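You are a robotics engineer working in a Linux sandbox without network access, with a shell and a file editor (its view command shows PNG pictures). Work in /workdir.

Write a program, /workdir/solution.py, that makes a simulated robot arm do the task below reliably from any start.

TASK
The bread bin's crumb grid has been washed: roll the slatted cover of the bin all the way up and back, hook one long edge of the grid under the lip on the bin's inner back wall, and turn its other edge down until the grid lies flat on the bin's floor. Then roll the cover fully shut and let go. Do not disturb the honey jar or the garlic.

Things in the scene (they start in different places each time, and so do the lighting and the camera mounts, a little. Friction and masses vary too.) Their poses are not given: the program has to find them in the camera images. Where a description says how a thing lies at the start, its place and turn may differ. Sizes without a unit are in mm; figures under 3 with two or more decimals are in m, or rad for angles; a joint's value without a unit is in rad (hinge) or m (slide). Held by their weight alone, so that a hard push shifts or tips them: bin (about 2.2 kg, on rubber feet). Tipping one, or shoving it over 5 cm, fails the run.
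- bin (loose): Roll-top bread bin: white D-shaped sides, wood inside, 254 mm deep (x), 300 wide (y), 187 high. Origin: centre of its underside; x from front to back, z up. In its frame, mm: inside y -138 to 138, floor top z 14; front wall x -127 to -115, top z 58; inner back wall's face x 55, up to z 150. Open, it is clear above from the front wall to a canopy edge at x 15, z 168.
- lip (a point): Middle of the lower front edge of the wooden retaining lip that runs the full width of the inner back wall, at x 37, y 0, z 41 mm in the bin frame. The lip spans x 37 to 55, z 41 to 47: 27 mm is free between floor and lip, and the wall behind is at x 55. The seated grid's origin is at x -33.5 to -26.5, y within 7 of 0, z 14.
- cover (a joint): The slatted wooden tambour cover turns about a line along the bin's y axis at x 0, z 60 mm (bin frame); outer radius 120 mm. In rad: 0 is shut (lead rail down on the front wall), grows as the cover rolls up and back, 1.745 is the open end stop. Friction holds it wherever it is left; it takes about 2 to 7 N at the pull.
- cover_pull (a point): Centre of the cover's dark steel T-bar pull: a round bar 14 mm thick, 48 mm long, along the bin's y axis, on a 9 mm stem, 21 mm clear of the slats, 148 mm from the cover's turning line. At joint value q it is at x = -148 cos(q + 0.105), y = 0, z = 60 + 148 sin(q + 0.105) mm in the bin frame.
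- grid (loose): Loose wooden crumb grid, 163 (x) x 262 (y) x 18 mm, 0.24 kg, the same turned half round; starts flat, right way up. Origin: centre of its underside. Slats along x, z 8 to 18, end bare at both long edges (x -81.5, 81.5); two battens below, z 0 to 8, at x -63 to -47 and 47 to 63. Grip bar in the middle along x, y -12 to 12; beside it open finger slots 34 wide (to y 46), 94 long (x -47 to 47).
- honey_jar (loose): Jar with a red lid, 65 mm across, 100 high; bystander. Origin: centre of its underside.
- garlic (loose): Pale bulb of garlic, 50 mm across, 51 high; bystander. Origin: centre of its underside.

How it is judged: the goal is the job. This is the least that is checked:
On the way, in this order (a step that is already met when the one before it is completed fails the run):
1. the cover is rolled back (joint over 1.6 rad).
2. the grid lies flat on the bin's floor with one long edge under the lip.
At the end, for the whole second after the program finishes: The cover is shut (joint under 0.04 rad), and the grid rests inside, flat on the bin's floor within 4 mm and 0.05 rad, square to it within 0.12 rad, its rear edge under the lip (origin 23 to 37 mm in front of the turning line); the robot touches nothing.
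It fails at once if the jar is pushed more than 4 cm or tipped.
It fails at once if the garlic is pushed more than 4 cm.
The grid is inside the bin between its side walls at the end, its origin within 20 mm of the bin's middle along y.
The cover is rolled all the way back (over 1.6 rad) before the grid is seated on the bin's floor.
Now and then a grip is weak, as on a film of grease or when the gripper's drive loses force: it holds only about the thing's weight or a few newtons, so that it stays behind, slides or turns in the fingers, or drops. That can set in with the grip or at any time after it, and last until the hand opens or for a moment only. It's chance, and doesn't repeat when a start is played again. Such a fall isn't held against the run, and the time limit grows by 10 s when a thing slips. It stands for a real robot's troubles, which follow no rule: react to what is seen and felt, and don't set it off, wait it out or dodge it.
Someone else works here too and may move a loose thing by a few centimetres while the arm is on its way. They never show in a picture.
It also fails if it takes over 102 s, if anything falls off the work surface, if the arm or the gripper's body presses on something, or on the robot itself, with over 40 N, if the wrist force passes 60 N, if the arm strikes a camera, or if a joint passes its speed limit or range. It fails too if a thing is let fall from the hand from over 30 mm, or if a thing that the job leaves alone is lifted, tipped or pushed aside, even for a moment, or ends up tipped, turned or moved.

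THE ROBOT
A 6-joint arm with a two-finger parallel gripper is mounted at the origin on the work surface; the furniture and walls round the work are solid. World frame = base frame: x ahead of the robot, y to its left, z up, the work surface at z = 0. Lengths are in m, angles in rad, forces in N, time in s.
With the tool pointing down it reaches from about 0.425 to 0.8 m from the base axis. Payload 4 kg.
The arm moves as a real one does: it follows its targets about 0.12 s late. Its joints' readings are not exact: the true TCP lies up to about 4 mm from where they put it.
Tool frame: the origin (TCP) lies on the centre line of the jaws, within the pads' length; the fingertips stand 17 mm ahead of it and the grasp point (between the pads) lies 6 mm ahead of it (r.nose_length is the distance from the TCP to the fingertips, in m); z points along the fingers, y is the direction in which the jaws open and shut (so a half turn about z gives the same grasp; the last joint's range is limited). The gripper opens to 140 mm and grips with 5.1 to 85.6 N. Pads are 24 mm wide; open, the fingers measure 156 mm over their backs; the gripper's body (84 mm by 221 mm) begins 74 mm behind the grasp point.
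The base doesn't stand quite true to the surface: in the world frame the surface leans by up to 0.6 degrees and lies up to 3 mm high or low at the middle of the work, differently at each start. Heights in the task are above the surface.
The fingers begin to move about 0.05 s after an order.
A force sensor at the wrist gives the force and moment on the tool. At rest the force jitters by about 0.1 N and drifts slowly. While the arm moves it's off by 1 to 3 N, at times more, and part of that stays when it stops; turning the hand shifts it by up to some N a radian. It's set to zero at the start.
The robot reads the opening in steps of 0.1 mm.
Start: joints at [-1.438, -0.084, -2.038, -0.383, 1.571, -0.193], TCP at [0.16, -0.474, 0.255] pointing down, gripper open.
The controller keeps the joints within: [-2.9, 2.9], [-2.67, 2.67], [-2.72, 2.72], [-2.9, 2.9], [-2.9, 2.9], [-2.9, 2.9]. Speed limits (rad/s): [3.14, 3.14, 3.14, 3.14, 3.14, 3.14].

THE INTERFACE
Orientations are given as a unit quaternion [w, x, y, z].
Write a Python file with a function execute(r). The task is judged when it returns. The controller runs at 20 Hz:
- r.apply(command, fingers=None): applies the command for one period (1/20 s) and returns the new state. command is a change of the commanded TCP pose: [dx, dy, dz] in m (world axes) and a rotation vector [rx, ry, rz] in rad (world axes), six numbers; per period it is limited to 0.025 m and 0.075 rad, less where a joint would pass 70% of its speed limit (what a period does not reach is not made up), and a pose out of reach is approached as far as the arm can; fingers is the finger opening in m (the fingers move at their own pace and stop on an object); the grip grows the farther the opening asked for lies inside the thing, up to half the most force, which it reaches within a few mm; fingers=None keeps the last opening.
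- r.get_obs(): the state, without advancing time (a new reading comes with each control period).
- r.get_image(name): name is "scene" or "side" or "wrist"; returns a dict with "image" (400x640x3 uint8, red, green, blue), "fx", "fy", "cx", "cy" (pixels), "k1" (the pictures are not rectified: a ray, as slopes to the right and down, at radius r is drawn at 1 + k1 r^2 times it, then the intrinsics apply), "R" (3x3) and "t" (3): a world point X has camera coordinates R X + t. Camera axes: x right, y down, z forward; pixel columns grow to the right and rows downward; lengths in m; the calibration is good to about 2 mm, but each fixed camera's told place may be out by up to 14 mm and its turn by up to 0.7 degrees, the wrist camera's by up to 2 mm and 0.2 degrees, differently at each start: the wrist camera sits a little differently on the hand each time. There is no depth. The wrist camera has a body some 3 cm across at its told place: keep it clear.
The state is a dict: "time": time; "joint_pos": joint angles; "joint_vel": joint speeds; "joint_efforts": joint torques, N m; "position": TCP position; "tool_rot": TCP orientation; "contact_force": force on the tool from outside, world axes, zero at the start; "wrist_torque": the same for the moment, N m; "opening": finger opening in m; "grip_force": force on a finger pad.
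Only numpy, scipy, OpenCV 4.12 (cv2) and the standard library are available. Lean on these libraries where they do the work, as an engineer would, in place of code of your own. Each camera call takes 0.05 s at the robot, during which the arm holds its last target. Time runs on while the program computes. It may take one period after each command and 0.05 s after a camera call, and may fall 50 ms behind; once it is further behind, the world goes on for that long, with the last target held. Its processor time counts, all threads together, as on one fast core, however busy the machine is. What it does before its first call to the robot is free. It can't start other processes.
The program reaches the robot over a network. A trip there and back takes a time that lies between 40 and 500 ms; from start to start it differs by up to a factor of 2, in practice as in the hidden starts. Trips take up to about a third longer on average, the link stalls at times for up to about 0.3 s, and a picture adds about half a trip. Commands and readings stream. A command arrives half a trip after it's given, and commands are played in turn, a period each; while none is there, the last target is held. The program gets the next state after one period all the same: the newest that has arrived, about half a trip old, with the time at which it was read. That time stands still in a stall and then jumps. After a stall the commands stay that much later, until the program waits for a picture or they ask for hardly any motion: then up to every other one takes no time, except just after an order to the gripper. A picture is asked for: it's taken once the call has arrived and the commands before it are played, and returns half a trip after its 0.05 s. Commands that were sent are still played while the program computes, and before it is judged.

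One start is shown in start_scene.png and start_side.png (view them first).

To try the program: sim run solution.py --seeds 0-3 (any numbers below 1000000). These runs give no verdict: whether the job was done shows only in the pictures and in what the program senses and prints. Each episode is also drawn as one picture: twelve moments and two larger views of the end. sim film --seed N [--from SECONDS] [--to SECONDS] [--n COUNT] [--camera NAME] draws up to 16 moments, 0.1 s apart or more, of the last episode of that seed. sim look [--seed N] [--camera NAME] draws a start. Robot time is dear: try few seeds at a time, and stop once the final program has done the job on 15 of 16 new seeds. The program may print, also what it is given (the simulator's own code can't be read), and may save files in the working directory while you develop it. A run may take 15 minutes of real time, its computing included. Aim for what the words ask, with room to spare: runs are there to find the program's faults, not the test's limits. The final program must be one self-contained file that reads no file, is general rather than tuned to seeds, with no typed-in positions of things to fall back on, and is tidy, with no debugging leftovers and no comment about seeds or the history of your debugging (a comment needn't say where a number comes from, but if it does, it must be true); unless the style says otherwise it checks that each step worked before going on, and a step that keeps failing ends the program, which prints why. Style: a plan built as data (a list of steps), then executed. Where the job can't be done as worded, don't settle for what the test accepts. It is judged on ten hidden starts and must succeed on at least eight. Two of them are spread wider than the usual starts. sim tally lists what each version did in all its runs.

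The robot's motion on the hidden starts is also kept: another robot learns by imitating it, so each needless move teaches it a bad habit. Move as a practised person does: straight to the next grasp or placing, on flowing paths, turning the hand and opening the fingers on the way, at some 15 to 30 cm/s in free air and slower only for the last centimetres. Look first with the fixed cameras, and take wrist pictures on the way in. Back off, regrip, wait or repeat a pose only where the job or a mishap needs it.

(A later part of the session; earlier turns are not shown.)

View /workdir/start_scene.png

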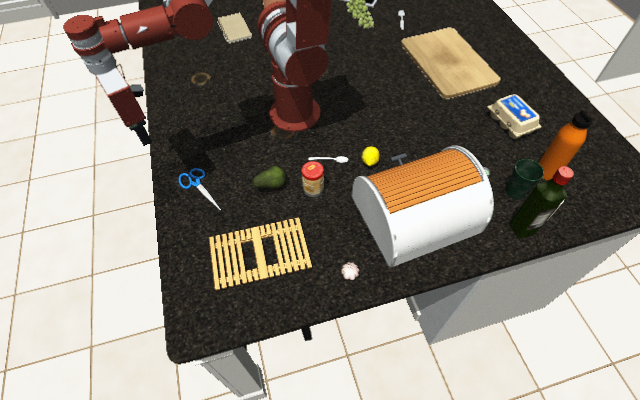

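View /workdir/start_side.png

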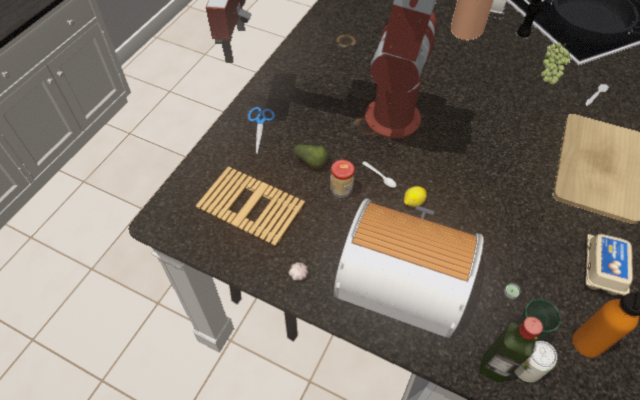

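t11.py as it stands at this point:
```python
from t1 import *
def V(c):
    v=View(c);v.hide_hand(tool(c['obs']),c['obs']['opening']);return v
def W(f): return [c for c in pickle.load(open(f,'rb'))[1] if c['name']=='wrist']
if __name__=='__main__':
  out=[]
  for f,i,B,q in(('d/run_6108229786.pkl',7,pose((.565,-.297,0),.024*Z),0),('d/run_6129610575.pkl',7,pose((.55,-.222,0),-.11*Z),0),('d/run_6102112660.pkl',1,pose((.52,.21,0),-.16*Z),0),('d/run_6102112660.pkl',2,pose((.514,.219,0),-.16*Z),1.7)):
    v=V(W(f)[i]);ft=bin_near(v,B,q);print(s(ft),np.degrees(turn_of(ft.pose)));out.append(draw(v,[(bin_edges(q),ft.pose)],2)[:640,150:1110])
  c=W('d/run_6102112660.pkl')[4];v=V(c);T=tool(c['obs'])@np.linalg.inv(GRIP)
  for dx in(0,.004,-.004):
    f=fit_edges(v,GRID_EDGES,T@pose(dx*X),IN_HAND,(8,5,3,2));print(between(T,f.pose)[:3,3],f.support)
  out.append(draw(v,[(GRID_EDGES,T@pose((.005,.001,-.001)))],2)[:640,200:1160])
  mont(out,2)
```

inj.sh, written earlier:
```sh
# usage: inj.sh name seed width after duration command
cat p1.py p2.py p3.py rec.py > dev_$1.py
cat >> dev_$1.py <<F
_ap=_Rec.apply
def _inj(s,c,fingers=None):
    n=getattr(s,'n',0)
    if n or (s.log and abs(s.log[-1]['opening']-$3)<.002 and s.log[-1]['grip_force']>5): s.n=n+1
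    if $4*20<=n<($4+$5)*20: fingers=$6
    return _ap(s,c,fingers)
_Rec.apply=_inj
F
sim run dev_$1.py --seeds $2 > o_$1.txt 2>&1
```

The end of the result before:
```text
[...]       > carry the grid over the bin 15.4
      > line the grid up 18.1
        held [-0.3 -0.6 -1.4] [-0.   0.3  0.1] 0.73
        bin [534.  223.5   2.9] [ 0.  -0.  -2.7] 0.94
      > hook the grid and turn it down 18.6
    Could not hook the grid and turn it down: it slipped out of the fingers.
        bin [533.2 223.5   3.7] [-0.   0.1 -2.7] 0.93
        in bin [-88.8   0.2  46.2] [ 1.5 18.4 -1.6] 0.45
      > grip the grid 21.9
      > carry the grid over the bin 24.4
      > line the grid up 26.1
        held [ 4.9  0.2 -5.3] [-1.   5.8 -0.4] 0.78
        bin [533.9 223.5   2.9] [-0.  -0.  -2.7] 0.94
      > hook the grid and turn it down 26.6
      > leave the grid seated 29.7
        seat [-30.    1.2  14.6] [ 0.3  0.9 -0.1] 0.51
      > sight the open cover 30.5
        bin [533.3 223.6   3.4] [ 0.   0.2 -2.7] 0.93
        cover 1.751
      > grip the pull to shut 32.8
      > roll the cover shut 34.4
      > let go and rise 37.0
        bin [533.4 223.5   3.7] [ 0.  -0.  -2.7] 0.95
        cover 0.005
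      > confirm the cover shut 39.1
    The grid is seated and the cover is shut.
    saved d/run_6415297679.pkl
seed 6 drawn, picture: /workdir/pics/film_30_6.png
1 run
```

```bash
cd /workdir; bash inj.sh a 8 .0235 2.1 .3 .029 ; bash inj.sh b 9 .0235 4.7 .3 .029; bash inj.sh c 10 .0235 5.6 .3 .029; bash inj.sh d 11 .048 1.1 .7 .06;  bash inj.sh e 12 .0235 0.5 .3 .029; cat o_[a-e].txt | grep -v "rough\|the bin \[\|  > [flcr]"
```

View /workdir/pics/film_30_6.png

```text
seed 8: ran (27.51 s, 4.47 s of it while the program computed)
  peaks (forces smoothed over 0.04 s; joint_speed as a share of its limit): {'wrist_N': 10.69, 'joint_speed': 0.42}; upsets: ['grid was moved 16 mm at 12.8 s']
  printed:
        the grid [ 479.9 -291.3   -3. ] [-1.000e-01  0.000e+00  1.665e+02] 0.99
        the grid [ 455.5 -303.     6. ] [  0.2   0.3 166.3] 0.68
      > sight the shut cover 0.1
        bin [ 4.854e+02  2.700e+02 -3.000e-01] [-0.  -0.1  6.7] 1.0
        cover 0.192
      > grip the pull to open 5.1
        bin [484.3 270.5  -1.2] [-0.2  0.4  6.5] 0.98
        cover 1.732
      > sight the grid 10.3
        grid [ 474.4 -270.2    0.7] [ -0.1   0.  -13.4] 1.0
      > grip the grid 13.6
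    Could not carry the grid over the bin: it slipped out of the fingers.
        the grid [215.8  49.8  19.1] [ -5.2 -17.1 155.5] 0.79
        the grid [156.5  20.5 -22. ] [-13.6 -11.3 156.8] 0.44
      > sight the grid 18.8
    Could not sight the grid: the pose is out of the arm's reach.
        the grid [215.9  49.8  19.2] [ -5.2 -17.1 155.5] 0.81
        the grid [164.3  29.7  -0.7] [ 0.000e+00 -1.000e-01  1.646e+02] 0.33
      > sight the grid 20.9
    Could not sight the grid: the pose is out of the arm's reach.
        the grid [214.4  50.2  17.3] [ -5.2 -16.8 155.6] 0.84
        the grid [189.   37.4  27.8] [ -4.2 -16.1 155.4] 0.46
      > sight the grid 23.1
    Could not sight the grid: the pose is out of the arm's reach.
        the grid [214.8  50.1  17.4] [ -5.4 -16.6 155.5] 0.91
        the grid [195.   39.6  35.7] [ -3.8 -16.7 155.3] 0.49
      > sight the grid 25.2
    Could not sight the grid: the pose is out of the arm's reach.
    Giving up: this step keeps failing.
    saved d/run_6467685993.pkl
seed 8 drawn, picture: /workdir/pics/film_31_8.png
1 run
seed 9: ran (41.34 s, 1.13 s of it while the program computed)
  peaks (forces smoothed over 0.04 s; joint_speed as a share of its limit): {'wrist_N': 27.76, 'joint_speed': 0.45}; upsets: ['grid was moved 22 mm at 10.6 s']
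  printed:
        the grid [454.  212.5   4.8] [ 0.1  0.  63.3] 0.93
        the grid [459.1 212.5  -1.7] [ 0.1 -0.  63.9] 0.93
      > sight the shut cover 0.2
        bin [ 524.9 -330.    -0. ] [-0.  -0.1  6.6] 0.92
        cover 0.179
      > grip the pull to open 3.0
        bin [ 523.9 -329.7   -1.2] [-0.2  0.5  6.4] 0.96
        cover 1.732
      > sight the grid 8.3
        grid [ 4.380e+02  1.972e+02 -3.000e-01] [ 0.1  0.1 63.3] 0.96
      > grip the grid 11.3
    Could not carry the grid over the bin: it slipped out of the fingers.
        the grid [433.  202.5   3.5] [ 0.1  0.  63.1] 0.8
        the grid [439.2 201.7  -1.2] [ 0.2  0.  63.9] 0.85
      > sight the grid 15.2
        grid [ 4.369e+02  1.970e+02 -2.000e-01] [ 0.4  0.2 63.4] 1.0
      > grip the grid 16.7
    Could not carry the grid over the bin: it slipped out of the fingers.
        the grid [431.5 202.1   3.2] [ 0.1  0.  63.1] 0.81
        the grid [437.4 201.2  -1.5] [ 0.1  0.  63.9] 0.84
      > sight the grid 20.7
        grid [ 4.353e+02  1.965e+02 -1.000e-01] [ 0.4  0.2 63.3] 1.0
      > grip the grid 22.3
        held [-0.5  0.3 -1.6] [-0.   0.3  0. ] 0.7
        bin [ 524.7 -329.8   -0.6] [ 0.  -0.1  6.5] 0.94
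      > hook the grid and turn it down 27.6
        seat [-30.   -1.8  15.2] [ 0.1  1.  -0.2] 0.49
      > sight the open cover 31.6
        bin [ 5.240e+02 -3.296e+02 -4.000e-01] [-0.   0.1  6.4] 0.87
        cover 1.753
      > grip the pull to shut 33.4
        bin [ 524.3 -329.8   -0. ] [-0.  -0.1  6.5] 0.89
        cover 0.003
    The grid is seated and the cover is shut.
    saved d/run_6508157637.pkl
seed 9 drawn, picture: /workdir/pics/film_32_9.png
1 run
seed 10: ran (33.11 s, 0.57 s of it while the program computed)
  peaks (forces smoothed over 0.04 s; joint_speed as a share of its limit): {'wrist_N': 30.35, 'joint_speed': 0.45}
  printed:
        the grid [ 517.2 -221.5   -1.7] [ -0.    0.  142.9] 0.99
        the grid [ 516.1 -218.9    2.6] [1.000e-01 0.000e+00 1.433e+02] 0.85
      > sight the shut cover 0.2
        bin [528.1 269.1   0.9] [ 0.1 -0.  -7.9] 0.97
        cover 0.386
      > grip the pull to open 5.2
        bin [ 5.278e+02  2.698e+02 -2.000e-01] [ 0.1  0.3 -8. ] 0.99
        cover 1.736
      > sight the grid 10.3
        grid [ 519.3 -231.7   -1.1] [  0.1   0.  -36.8] 0.99
      > grip the grid 13.2
        held [-0.6  2.1 -0.6] [0.1 0.4 0.1] 0.72
        bin [5.287e+02 2.696e+02 1.000e-01] [ 0.1 -0.  -8.1] 0.92
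      > hook the grid and turn it down 18.3
    Could not hook the grid and turn it down: it slipped out of the fingers.
        bin [528.1 269.6   0.9] [ 0.   0.  -8.1] 0.96
        in bin [-31.4   1.   20.6] [0.2 0.2 0.2] 0.55
      > sight the open cover 23.9
        bin [5.281e+02 2.697e+02 5.000e-01] [ 0.1  0.1 -8.1] 0.93
        cover 1.749
      > grip the pull to shut 25.3
        bin [528.3 269.7   0.9] [ 0.1 -0.1 -8.1] 0.98
        cover 0.0
    The grid is seated and the cover is shut.
    saved d/run_6533648462.pkl
seed 10 drawn, picture: /workdir/pics/film_33_10.png
1 run
seed 11: ran (35.24 s, 0.87 s of it while the program computed)
  peaks (forces smoothed over 0.04 s; joint_speed as a share of its limit): {'wrist_N': 16.87, 'joint_speed': 0.46}
  printed:
        the grid [ 514.1 -188.    -2. ] [-0.  -0.   2.6] 0.99
        the grid [ 540.  -184.7    3.2] [-0.1 -0.   2.9] 0.92
      > sight the shut cover 0.1
        bin [493.7 236.8  -4.7] [ -0.    0.6 -10.6] 0.78
        cover 0.233
      > grip the pull to open 4.5
    Could not roll the cover back: it slipped out of the fingers.
        bin [493.5 236.2  -4.7] [ -0.2  -0.4 -10.6] 0.98
        cover 1.123
    Could not confirm the cover open: the cover stands at 1.123 rad.
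      > grip the pull to open 10.1
        bin [493.4 236.6  -5.9] [ -0.2  -0.1 -10.7] 0.93
        cover 1.738
      > sight the grid 14.4
        grid [ 524.5 -176.3   -3.2] [-0.2 -0.   2.5] 1.0
      > grip the grid 17.0
        held [-0.3  0.9 -0.8] [-0.2 -0.1 -0.1] 0.82
        bin [493.8 236.3  -5.4] [ -0.   -0.5 -10.5] 0.82
      > hook the grid and turn it down 21.7
        seat [-30.   -1.1  17.4] [ 2.4  3.2 -2.4] 0.45
      > sight the open cover 25.5
        bin [492.3 236.8  -4.8] [ -0.    1.2 -10.6] 0.87
        cover 1.724
      > grip the pull to shut 27.5
        bin [492.9 236.5  -4.5] [ -0.1   0.5 -10.5] 0.78
        cover -0.018
    The grid is seated and the cover is shut.
    saved d/run_6562851016.pkl
seed 11 drawn, picture: /workdir/pics/film_34_11.png
1 run
seed 12: ran (35.3 s, 0.31 s of it while the program computed)
  peaks (forces smoothed over 0.04 s; joint_speed as a share of its limit): {'wrist_N': 26.62, 'joint_speed': 0.46}
  printed:
        the grid [608.1 202.7  -9.4] [-0.2 -0.1 17.7] 0.99
        the grid [599.3 203.3   2.6] [-0.  -0.  18.2] 1.0
      > sight the shut cover 0.2
        bin [ 530.  -218.3    3.7] [-0.1 -0.5 -7.2] 1.0
        cover 0.344
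      > grip the pull to open 3.2
        bin [ 529.6 -217.4    2.5] [-0.2 -0.1 -7.5] 0.99
        cover 1.732
      > sight the grid 8.4
        grid [603.2 208.9   2. ] [-0.2 -0.1 17.9] 0.95
      > grip the grid 11.1
    Could not carry the grid over the bin: it slipped out of the fingers.
        the grid [605.2 205.1  -9.2] [-0.2 -0.1 17.9] 0.94
        the grid [596.9 205.9   2.9] [-0.  -0.1 18.4] 0.99
      > sight the grid 14.9
        grid [600.4 211.6   1.9] [-0.2 -0.1 18.1] 0.95
      > grip the grid 16.5
        held [-0.5  1.1 -0.7] [ 0.  -0.2  0. ] 0.77
        bin [ 529.9 -217.7    3. ] [-0.1 -0.5 -7.4] 0.95
      > hook the grid and turn it down 21.3
        seat [-30.   -2.3  14.7] [ 0.3  0.6 -0.1] 0.58
      > sight the open cover 25.2
        bin [ 529.6 -217.5    3.2] [-0.1 -0.4 -7.4] 0.92
        cover 1.751
      > grip the pull to shut 27.4
        bin [ 529.3 -217.6    3.6] [-0.1 -0.5 -7.4] 0.99
        cover 0.0
    The grid is seated and the cover is shut.
    saved d/run_6589617550.pkl
seed 12 drawn, picture: /workdir/pics/film_35_12.png
1 run
```

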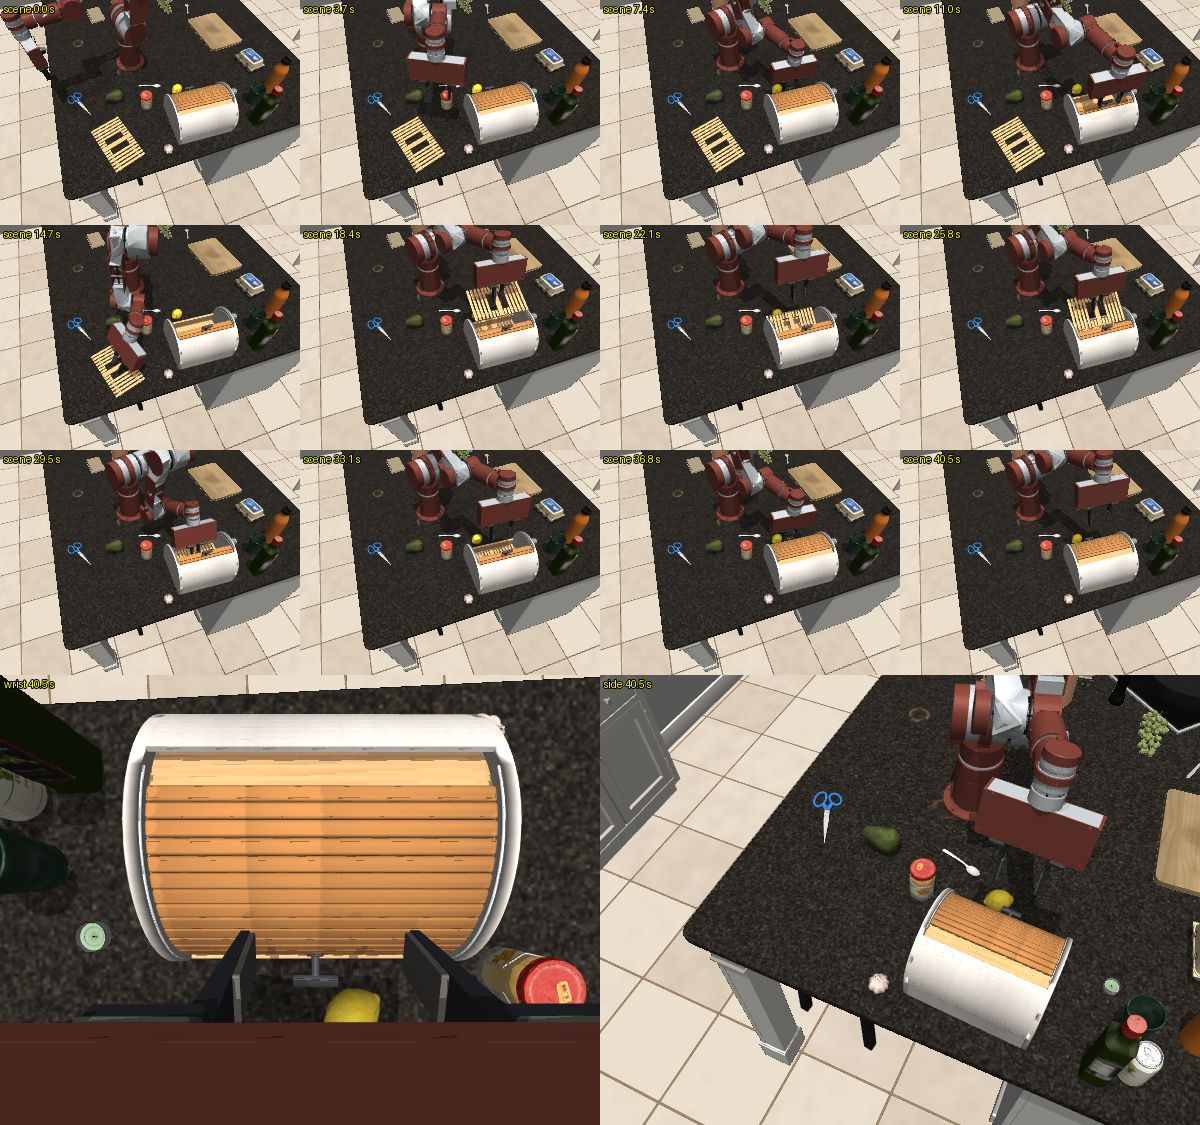

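```bash
cd /workdir; cat p1.py p2.py p3.py > sol.py; python3 - <<'E'
from t11 import *
log,p=pickle.load(open('d/run_6508157637.pkl','rb'))
for o in log:
    if 12.3<o['time']<14.2 or 18.1<o['time']<19.2: print(round(o['time'],2),o['position'],o['contact_force'].round(1),round(o['opening'],4),round(o['grip_force'],1),o['fingers'],o['joint_pos'].round(2))
out=[];P=W('d/run_6562851016.pkl');B=pose((.4935,.2365,-.005),-.185*Z)
for i,q in((1,.2),(7,1.7),(8,0)):
    v=V(P[i]);f=bin_near(v,B,q);print(s(f));out.append(draw(v,[(bin_edges(q),f.pose)],1.5))
out.append(draw(V(P[6]),[(SLAT_SIDES,B@pose(SEAT))],1.5))
out+=[draw(V(c),[],1.5) for c in W('d/run_6508157637.pkl')[3:5]]
mont(out,2)
E
```

View /workdir/m.png

```text
12.34 [0.4351 0.194  0.0477] [-1.6  0.6 -1.8] 0.05 0.0 0.05 [-0.01  0.81 -2.54 -2.    2.01 -1.07]
12.38 [0.4357 0.1943 0.0473] [-1.2  1.   0.8] 0.05 0.0 0.05 [-0.01  0.82 -2.54 -2.01  2.01 -1.07]
12.43 [0.4366 0.1943 0.0463] [-1.2  0.5  1.5] 0.05 0.0 0.05 [-0.01  0.83 -2.54 -2.02  2.01 -1.07]
12.48 [0.4368 0.194  0.0427] [-1.7  0.5 -0.1] 0.05 0.0 0.05 [-0.01  0.85 -2.53 -2.03  2.01 -1.07]
12.53 [0.4366 0.1942 0.04  ] [-1.5  0.3 -0.6] 0.05 0.0 0.05 [-0.01  0.86 -2.53 -2.04  2.01 -1.07]
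12.58 [0.4366 0.1941 0.0366] [-0.7  0.3 -0.2] 0.05 0.0 0.05 [-0.01  0.88 -2.52 -2.05  2.01 -1.07]
12.63 [0.4365 0.1941 0.034 ] [-1.   0.5 -0.4] 0.05 0.0 0.05 [-0.01  0.89 -2.51 -2.06  2.01 -1.07]
12.67 [0.4364 0.1942 0.0324] [-1.1  0.7 -0.1] 0.05 0.0 0.05 [-0.01  0.9  -2.51 -2.07  2.01 -1.07]
12.73 [0.4363 0.1941 0.0292] [-1.1 -0.3 -0.5] 0.05 0.0 0.05 [-0.01  0.92 -2.51 -2.08  2.01 -1.07]
12.78 [0.4361 0.1941 0.0271] [-1.4  0.2 -0.7] 0.05 0.0 0.012 [-0.01  0.93 -2.5  -2.09  2.01 -1.07]
12.82 [0.436  0.1941 0.0257] [-1.5  0.3 -0.5] 0.05 0.0 0.012 [-0.01  0.93 -2.5  -2.09  2.01 -1.07]
12.88 [0.4359 0.194  0.0242] [-1.   0.1 -0.3] 0.05 0.0 0.012 [-0.01  0.94 -2.5  -2.1   2.01 -1.07]
12.94 [0.4359 0.194  0.0234] [-1.3  0.1 -0.1] 0.05 0.0 0.012 [-0.01  0.95 -2.5  -2.1   2.01 -1.07]
12.99 [0.4359 0.1939 0.0231] [-1.2 -0.1 -0.1] 0.0463 0.0 0.012 [-0.01  0.95 -2.5  -2.1   2.01 -1.07]
13.03 [0.436  0.1939 0.023 ] [-1.2  0.3 -0.2] 0.0394 0.0 0.012 [-0.01  0.95 -2.5  -2.1   2.01 -1.07]
13.08 [0.436  0.1939 0.0231] [-1.1  0.3  0.1] 0.0294 0.0 0.012 [-0.01  0.95 -2.5  -2.1   2.01 -1.07]
13.12 [0.4361 0.1938 0.0231] [-0.7  0.1 -0.1] 0.0236 42.8 0.012 [-0.01  0.95 -2.5  -2.1   2.01 -1.07]
13.18 [0.4361 0.1938 0.0231] [-0.7  0.2 -0.2] 0.0236 42.8 0.012 [-0.01  0.95 -2.5  -2.1   2.01 -1.07]
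13.23 [0.4361 0.1938 0.0231] [-1.1  0.1 -0.1] 0.0236 42.8 0.012 [-0.01  0.95 -2.5  -2.1   2.01 -1.07]
13.28 [0.4361 0.1938 0.0231] [-1.1 -0.   0.5] 0.0236 42.8 0.012 [-0.01  0.95 -2.5  -2.1   2.01 -1.07]
13.33 [0.4361 0.1938 0.0231] [-0.9 -0.   0.1] 0.0238 18.2 0.012 [-0.01  0.95 -2.5  -2.1   2.01 -1.07]
13.38 [0.4361 0.1939 0.0231] [-1.   0.   0.4] 0.024 10.2 0.012 [-0.01  0.95 -2.5  -2.1   2.01 -1.07]
13.43 [0.4361 0.1939 0.0231] [-1.2  0.2  0.7] 0.024 9.6 0.012 [-0.01  0.95 -2.5  -2.1   2.01 -1.07]
13.48 [0.4361 0.1938 0.0231] [-0.7  0.8 -0.8] 0.024 9.5 0.012 [-0.01  0.95 -2.5  -2.1   2.01 -1.07]
13.53 [0.4359 0.1937 0.0235] [-0.8  0.4 -1.5] 0.024 9.5 0.012 [-0.01  0.94 -2.5  -2.1   2.01 -1.07]
13.58 [0.4355 0.1935 0.0251] [-1.   0.6 -2.8] 0.0238 9.5 0.012 [-0.01  0.93 -2.5  -2.09  2.01 -1.07]
13.63 [0.4352 0.1935 0.0288] [-0.7  0.4 -2.3] 0.0237 9.5 0.012 [-0.01  0.91 -2.51 -2.07  2.01 -1.07]
13.68 [0.4351 0.1935 0.0334] [-0.4  0.3 -2.9] 0.023 9.4 0.012 [-0.01  0.89 -2.52 -2.06  2.01 -1.07]
13.73 [0.4351 0.1935 0.0426] [-0.9  0.2 -1.5] 0.0156 0.0 0.012 [-0.01  0.84 -2.53 -2.02  2.01 -1.07]
13.78 [0.4352 0.1936 0.0507] [-1.4  1.  -0.5] 0.0136 0.0 0.012 [-0.01  0.79 -2.55 -1.99  2.01 -1.07]
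13.83 [0.4355 0.1936 0.0636] [-0.8  0.6 -0.8] 0.0125 0.0 0.012 [-0.01  0.72 -2.57 -1.94  2.01 -1.07]
13.88 [0.4356 0.1936 0.0734] [-1.2  0.9 -0.2] 0.0122 0.0 0.012 [-0.01  0.67 -2.58 -1.9   2.01 -1.07]
13.93 [0.4357 0.1936 0.0873] [-1.3 -0.4 -0.9] 0.0121 0.0 0.012 [-0.01  0.59 -2.59 -1.83  2.01 -1.07]
13.97 [0.4365 0.194  0.0974] [-0.7  0.4  3. ] 0.012 0.0 0.05 [-0.01  0.53 -2.6  -1.79  2.01 -1.07]
14.04 [0.4377 0.1939 0.1064] [-1.   0.5  2.7] 0.012 0.0 0.05 [-0.01  0.49 -2.61 -1.76  2.01 -1.07]
14.08 [0.4373 0.1936 0.1071] [-1.   0.2  1. ] 0.012 0.0 0.05 [-0.01  0.48 -2.61 -1.75  2.01 -1.07]
14.13 [0.4362 0.1939 0.1063] [-1.4  1.2  0.3] 0.0145 0.0 0.05 [-0.01  0.48 -2.61 -1.75  2.01 -1.07]
14.18 [0.4357 0.1935 0.1052] [-1.3 -0.  -1.2] 0.0211 0.0 0.05 [-0.01  0.48 -2.61 -1.74  2.01 -1.07]
18.15 [0.4355 0.1933 0.0314] [-1.7  0.3 -0. ] 0.05 0.0 0.05 [-0.01  0.9  -2.51 -2.06  2.01 -1.07]
18.2 [0.4354 0.1933 0.0293] [-1.4  0.6 -0.1] 0.05 0.0 0.05 [-0.01  0.91 -2.51 -2.07  2.01 -1.07]
18.24 [0.4353 0.1934 0.0277] [-1.2  0.3  0. ] 0.05 0.0 0.05 [-0.01  0.92 -2.51 -2.08  2.01 -1.07]
18.3 [0.4352 0.1934 0.0257] [-1.2  0.7 -0.2] 0.05 0.0 0.012 [-0.01  0.93 -2.5  -2.08  2.01 -1.07]
18.35 [0.4351 0.1935 0.0244] [-1.3  0.4 -0.4] 0.05 0.0 0.012 [-0.01  0.93 -2.5  -2.09  2.01 -1.07]
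18.41 [0.435  0.1935 0.0236] [-1.2  0.3 -0.6] 0.05 0.0 0.012 [-0.01  0.94 -2.5  -2.09  2.01 -1.07]
18.45 [0.435  0.1935 0.0233] [-1.3  0.2 -0.4] 0.0491 0.0 0.012 [-0.01  0.94 -2.5  -2.09  2.01 -1.07]
18.48 [0.4351 0.1936 0.0232] [-1.1  0.5 -0.4] 0.0451 0.0 0.012 [-0.01  0.94 -2.5  -2.09  2.01 -1.07]
18.55 [0.4351 0.1936 0.0232] [-1.2  0.5 -0.3] 0.0328 0.0 0.012 [-0.01  0.94 -2.5  -2.09  2.01 -1.07]
18.6 [0.4351 0.1936 0.0232] [-1.   0.6 -0.2] 0.0236 43.0 0.012 [-0.01  0.94 -2.5  -2.09  2.01 -1.07]
18.65 [0.4351 0.1936 0.0232] [-1.1  0.6 -0.5] 0.0236 42.8 0.012 [-0.01  0.94 -2.5  -2.09  2.01 -1.07]
18.7 [0.4351 0.1936 0.0232] [-1.2  0.6 -0.4] 0.0236 42.8 0.012 [-0.01  0.94 -2.5  -2.09  2.01 -1.07]
18.75 [0.4351 0.1936 0.0232] [-1.   0.7 -0.4] 0.0236 42.8 0.012 [-0.01  0.94 -2.5  -2.09  2.01 -1.07]
18.8 [0.4351 0.1936 0.0232] [-1.1  0.4 -0.1] 0.0236 42.8 0.012 [-0.01  0.94 -2.5  -2.09  2.01 -1.07]
18.85 [0.4351 0.1936 0.0232] [-1.2  0.4 -0. ] 0.0236 42.8 0.012 [-0.01  0.94 -2.5  -2.09  2.01 -1.07]
18.9 [0.4351 0.1936 0.0232] [-1.   0.8 -0.5] 0.0236 42.8 0.029 [-0.01  0.94 -2.5  -2.09  2.01 -1.07]
18.93 [0.4351 0.1935 0.0233] [-0.6  1.3 -2.1] 0.0236 42.8 0.029 [-0.01  0.94 -2.5  -2.09  2.01 -1.07]
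19.0 [0.4343 0.1931 0.024 ] [-1.2  0.4 -4.4] 0.0236 42.8 0.029 [-0.01  0.93 -2.5  -2.08  2.01 -1.07]
19.05 [0.4338 0.1932 0.0269] [-1.7 -0.4 -2.9] 0.0244 0.0 0.029 [-0.01  0.92 -2.51 -2.07  2.01 -1.07]
19.08 [0.4341 0.1934 0.0306] [-1.4  0.4 -0.9] 0.0267 0.0 0.029 [-0.01  0.9  -2.52 -2.06  2.01 -1.07]
19.15 [0.4343 0.1933 0.04  ] [-2.1 -0.3 -1.2] 0.0284 0.0 0.029 [-0.01  0.85 -2.53 -2.03  2.01 -1.07]
  493.7   236.8  -4.7 yaw  -10.5 s0.78
  492.3   236.8  -4.8 yaw  -10.6 s0.89
  492.9   236.5  -4.5 yaw  -10.5 s0.78
```

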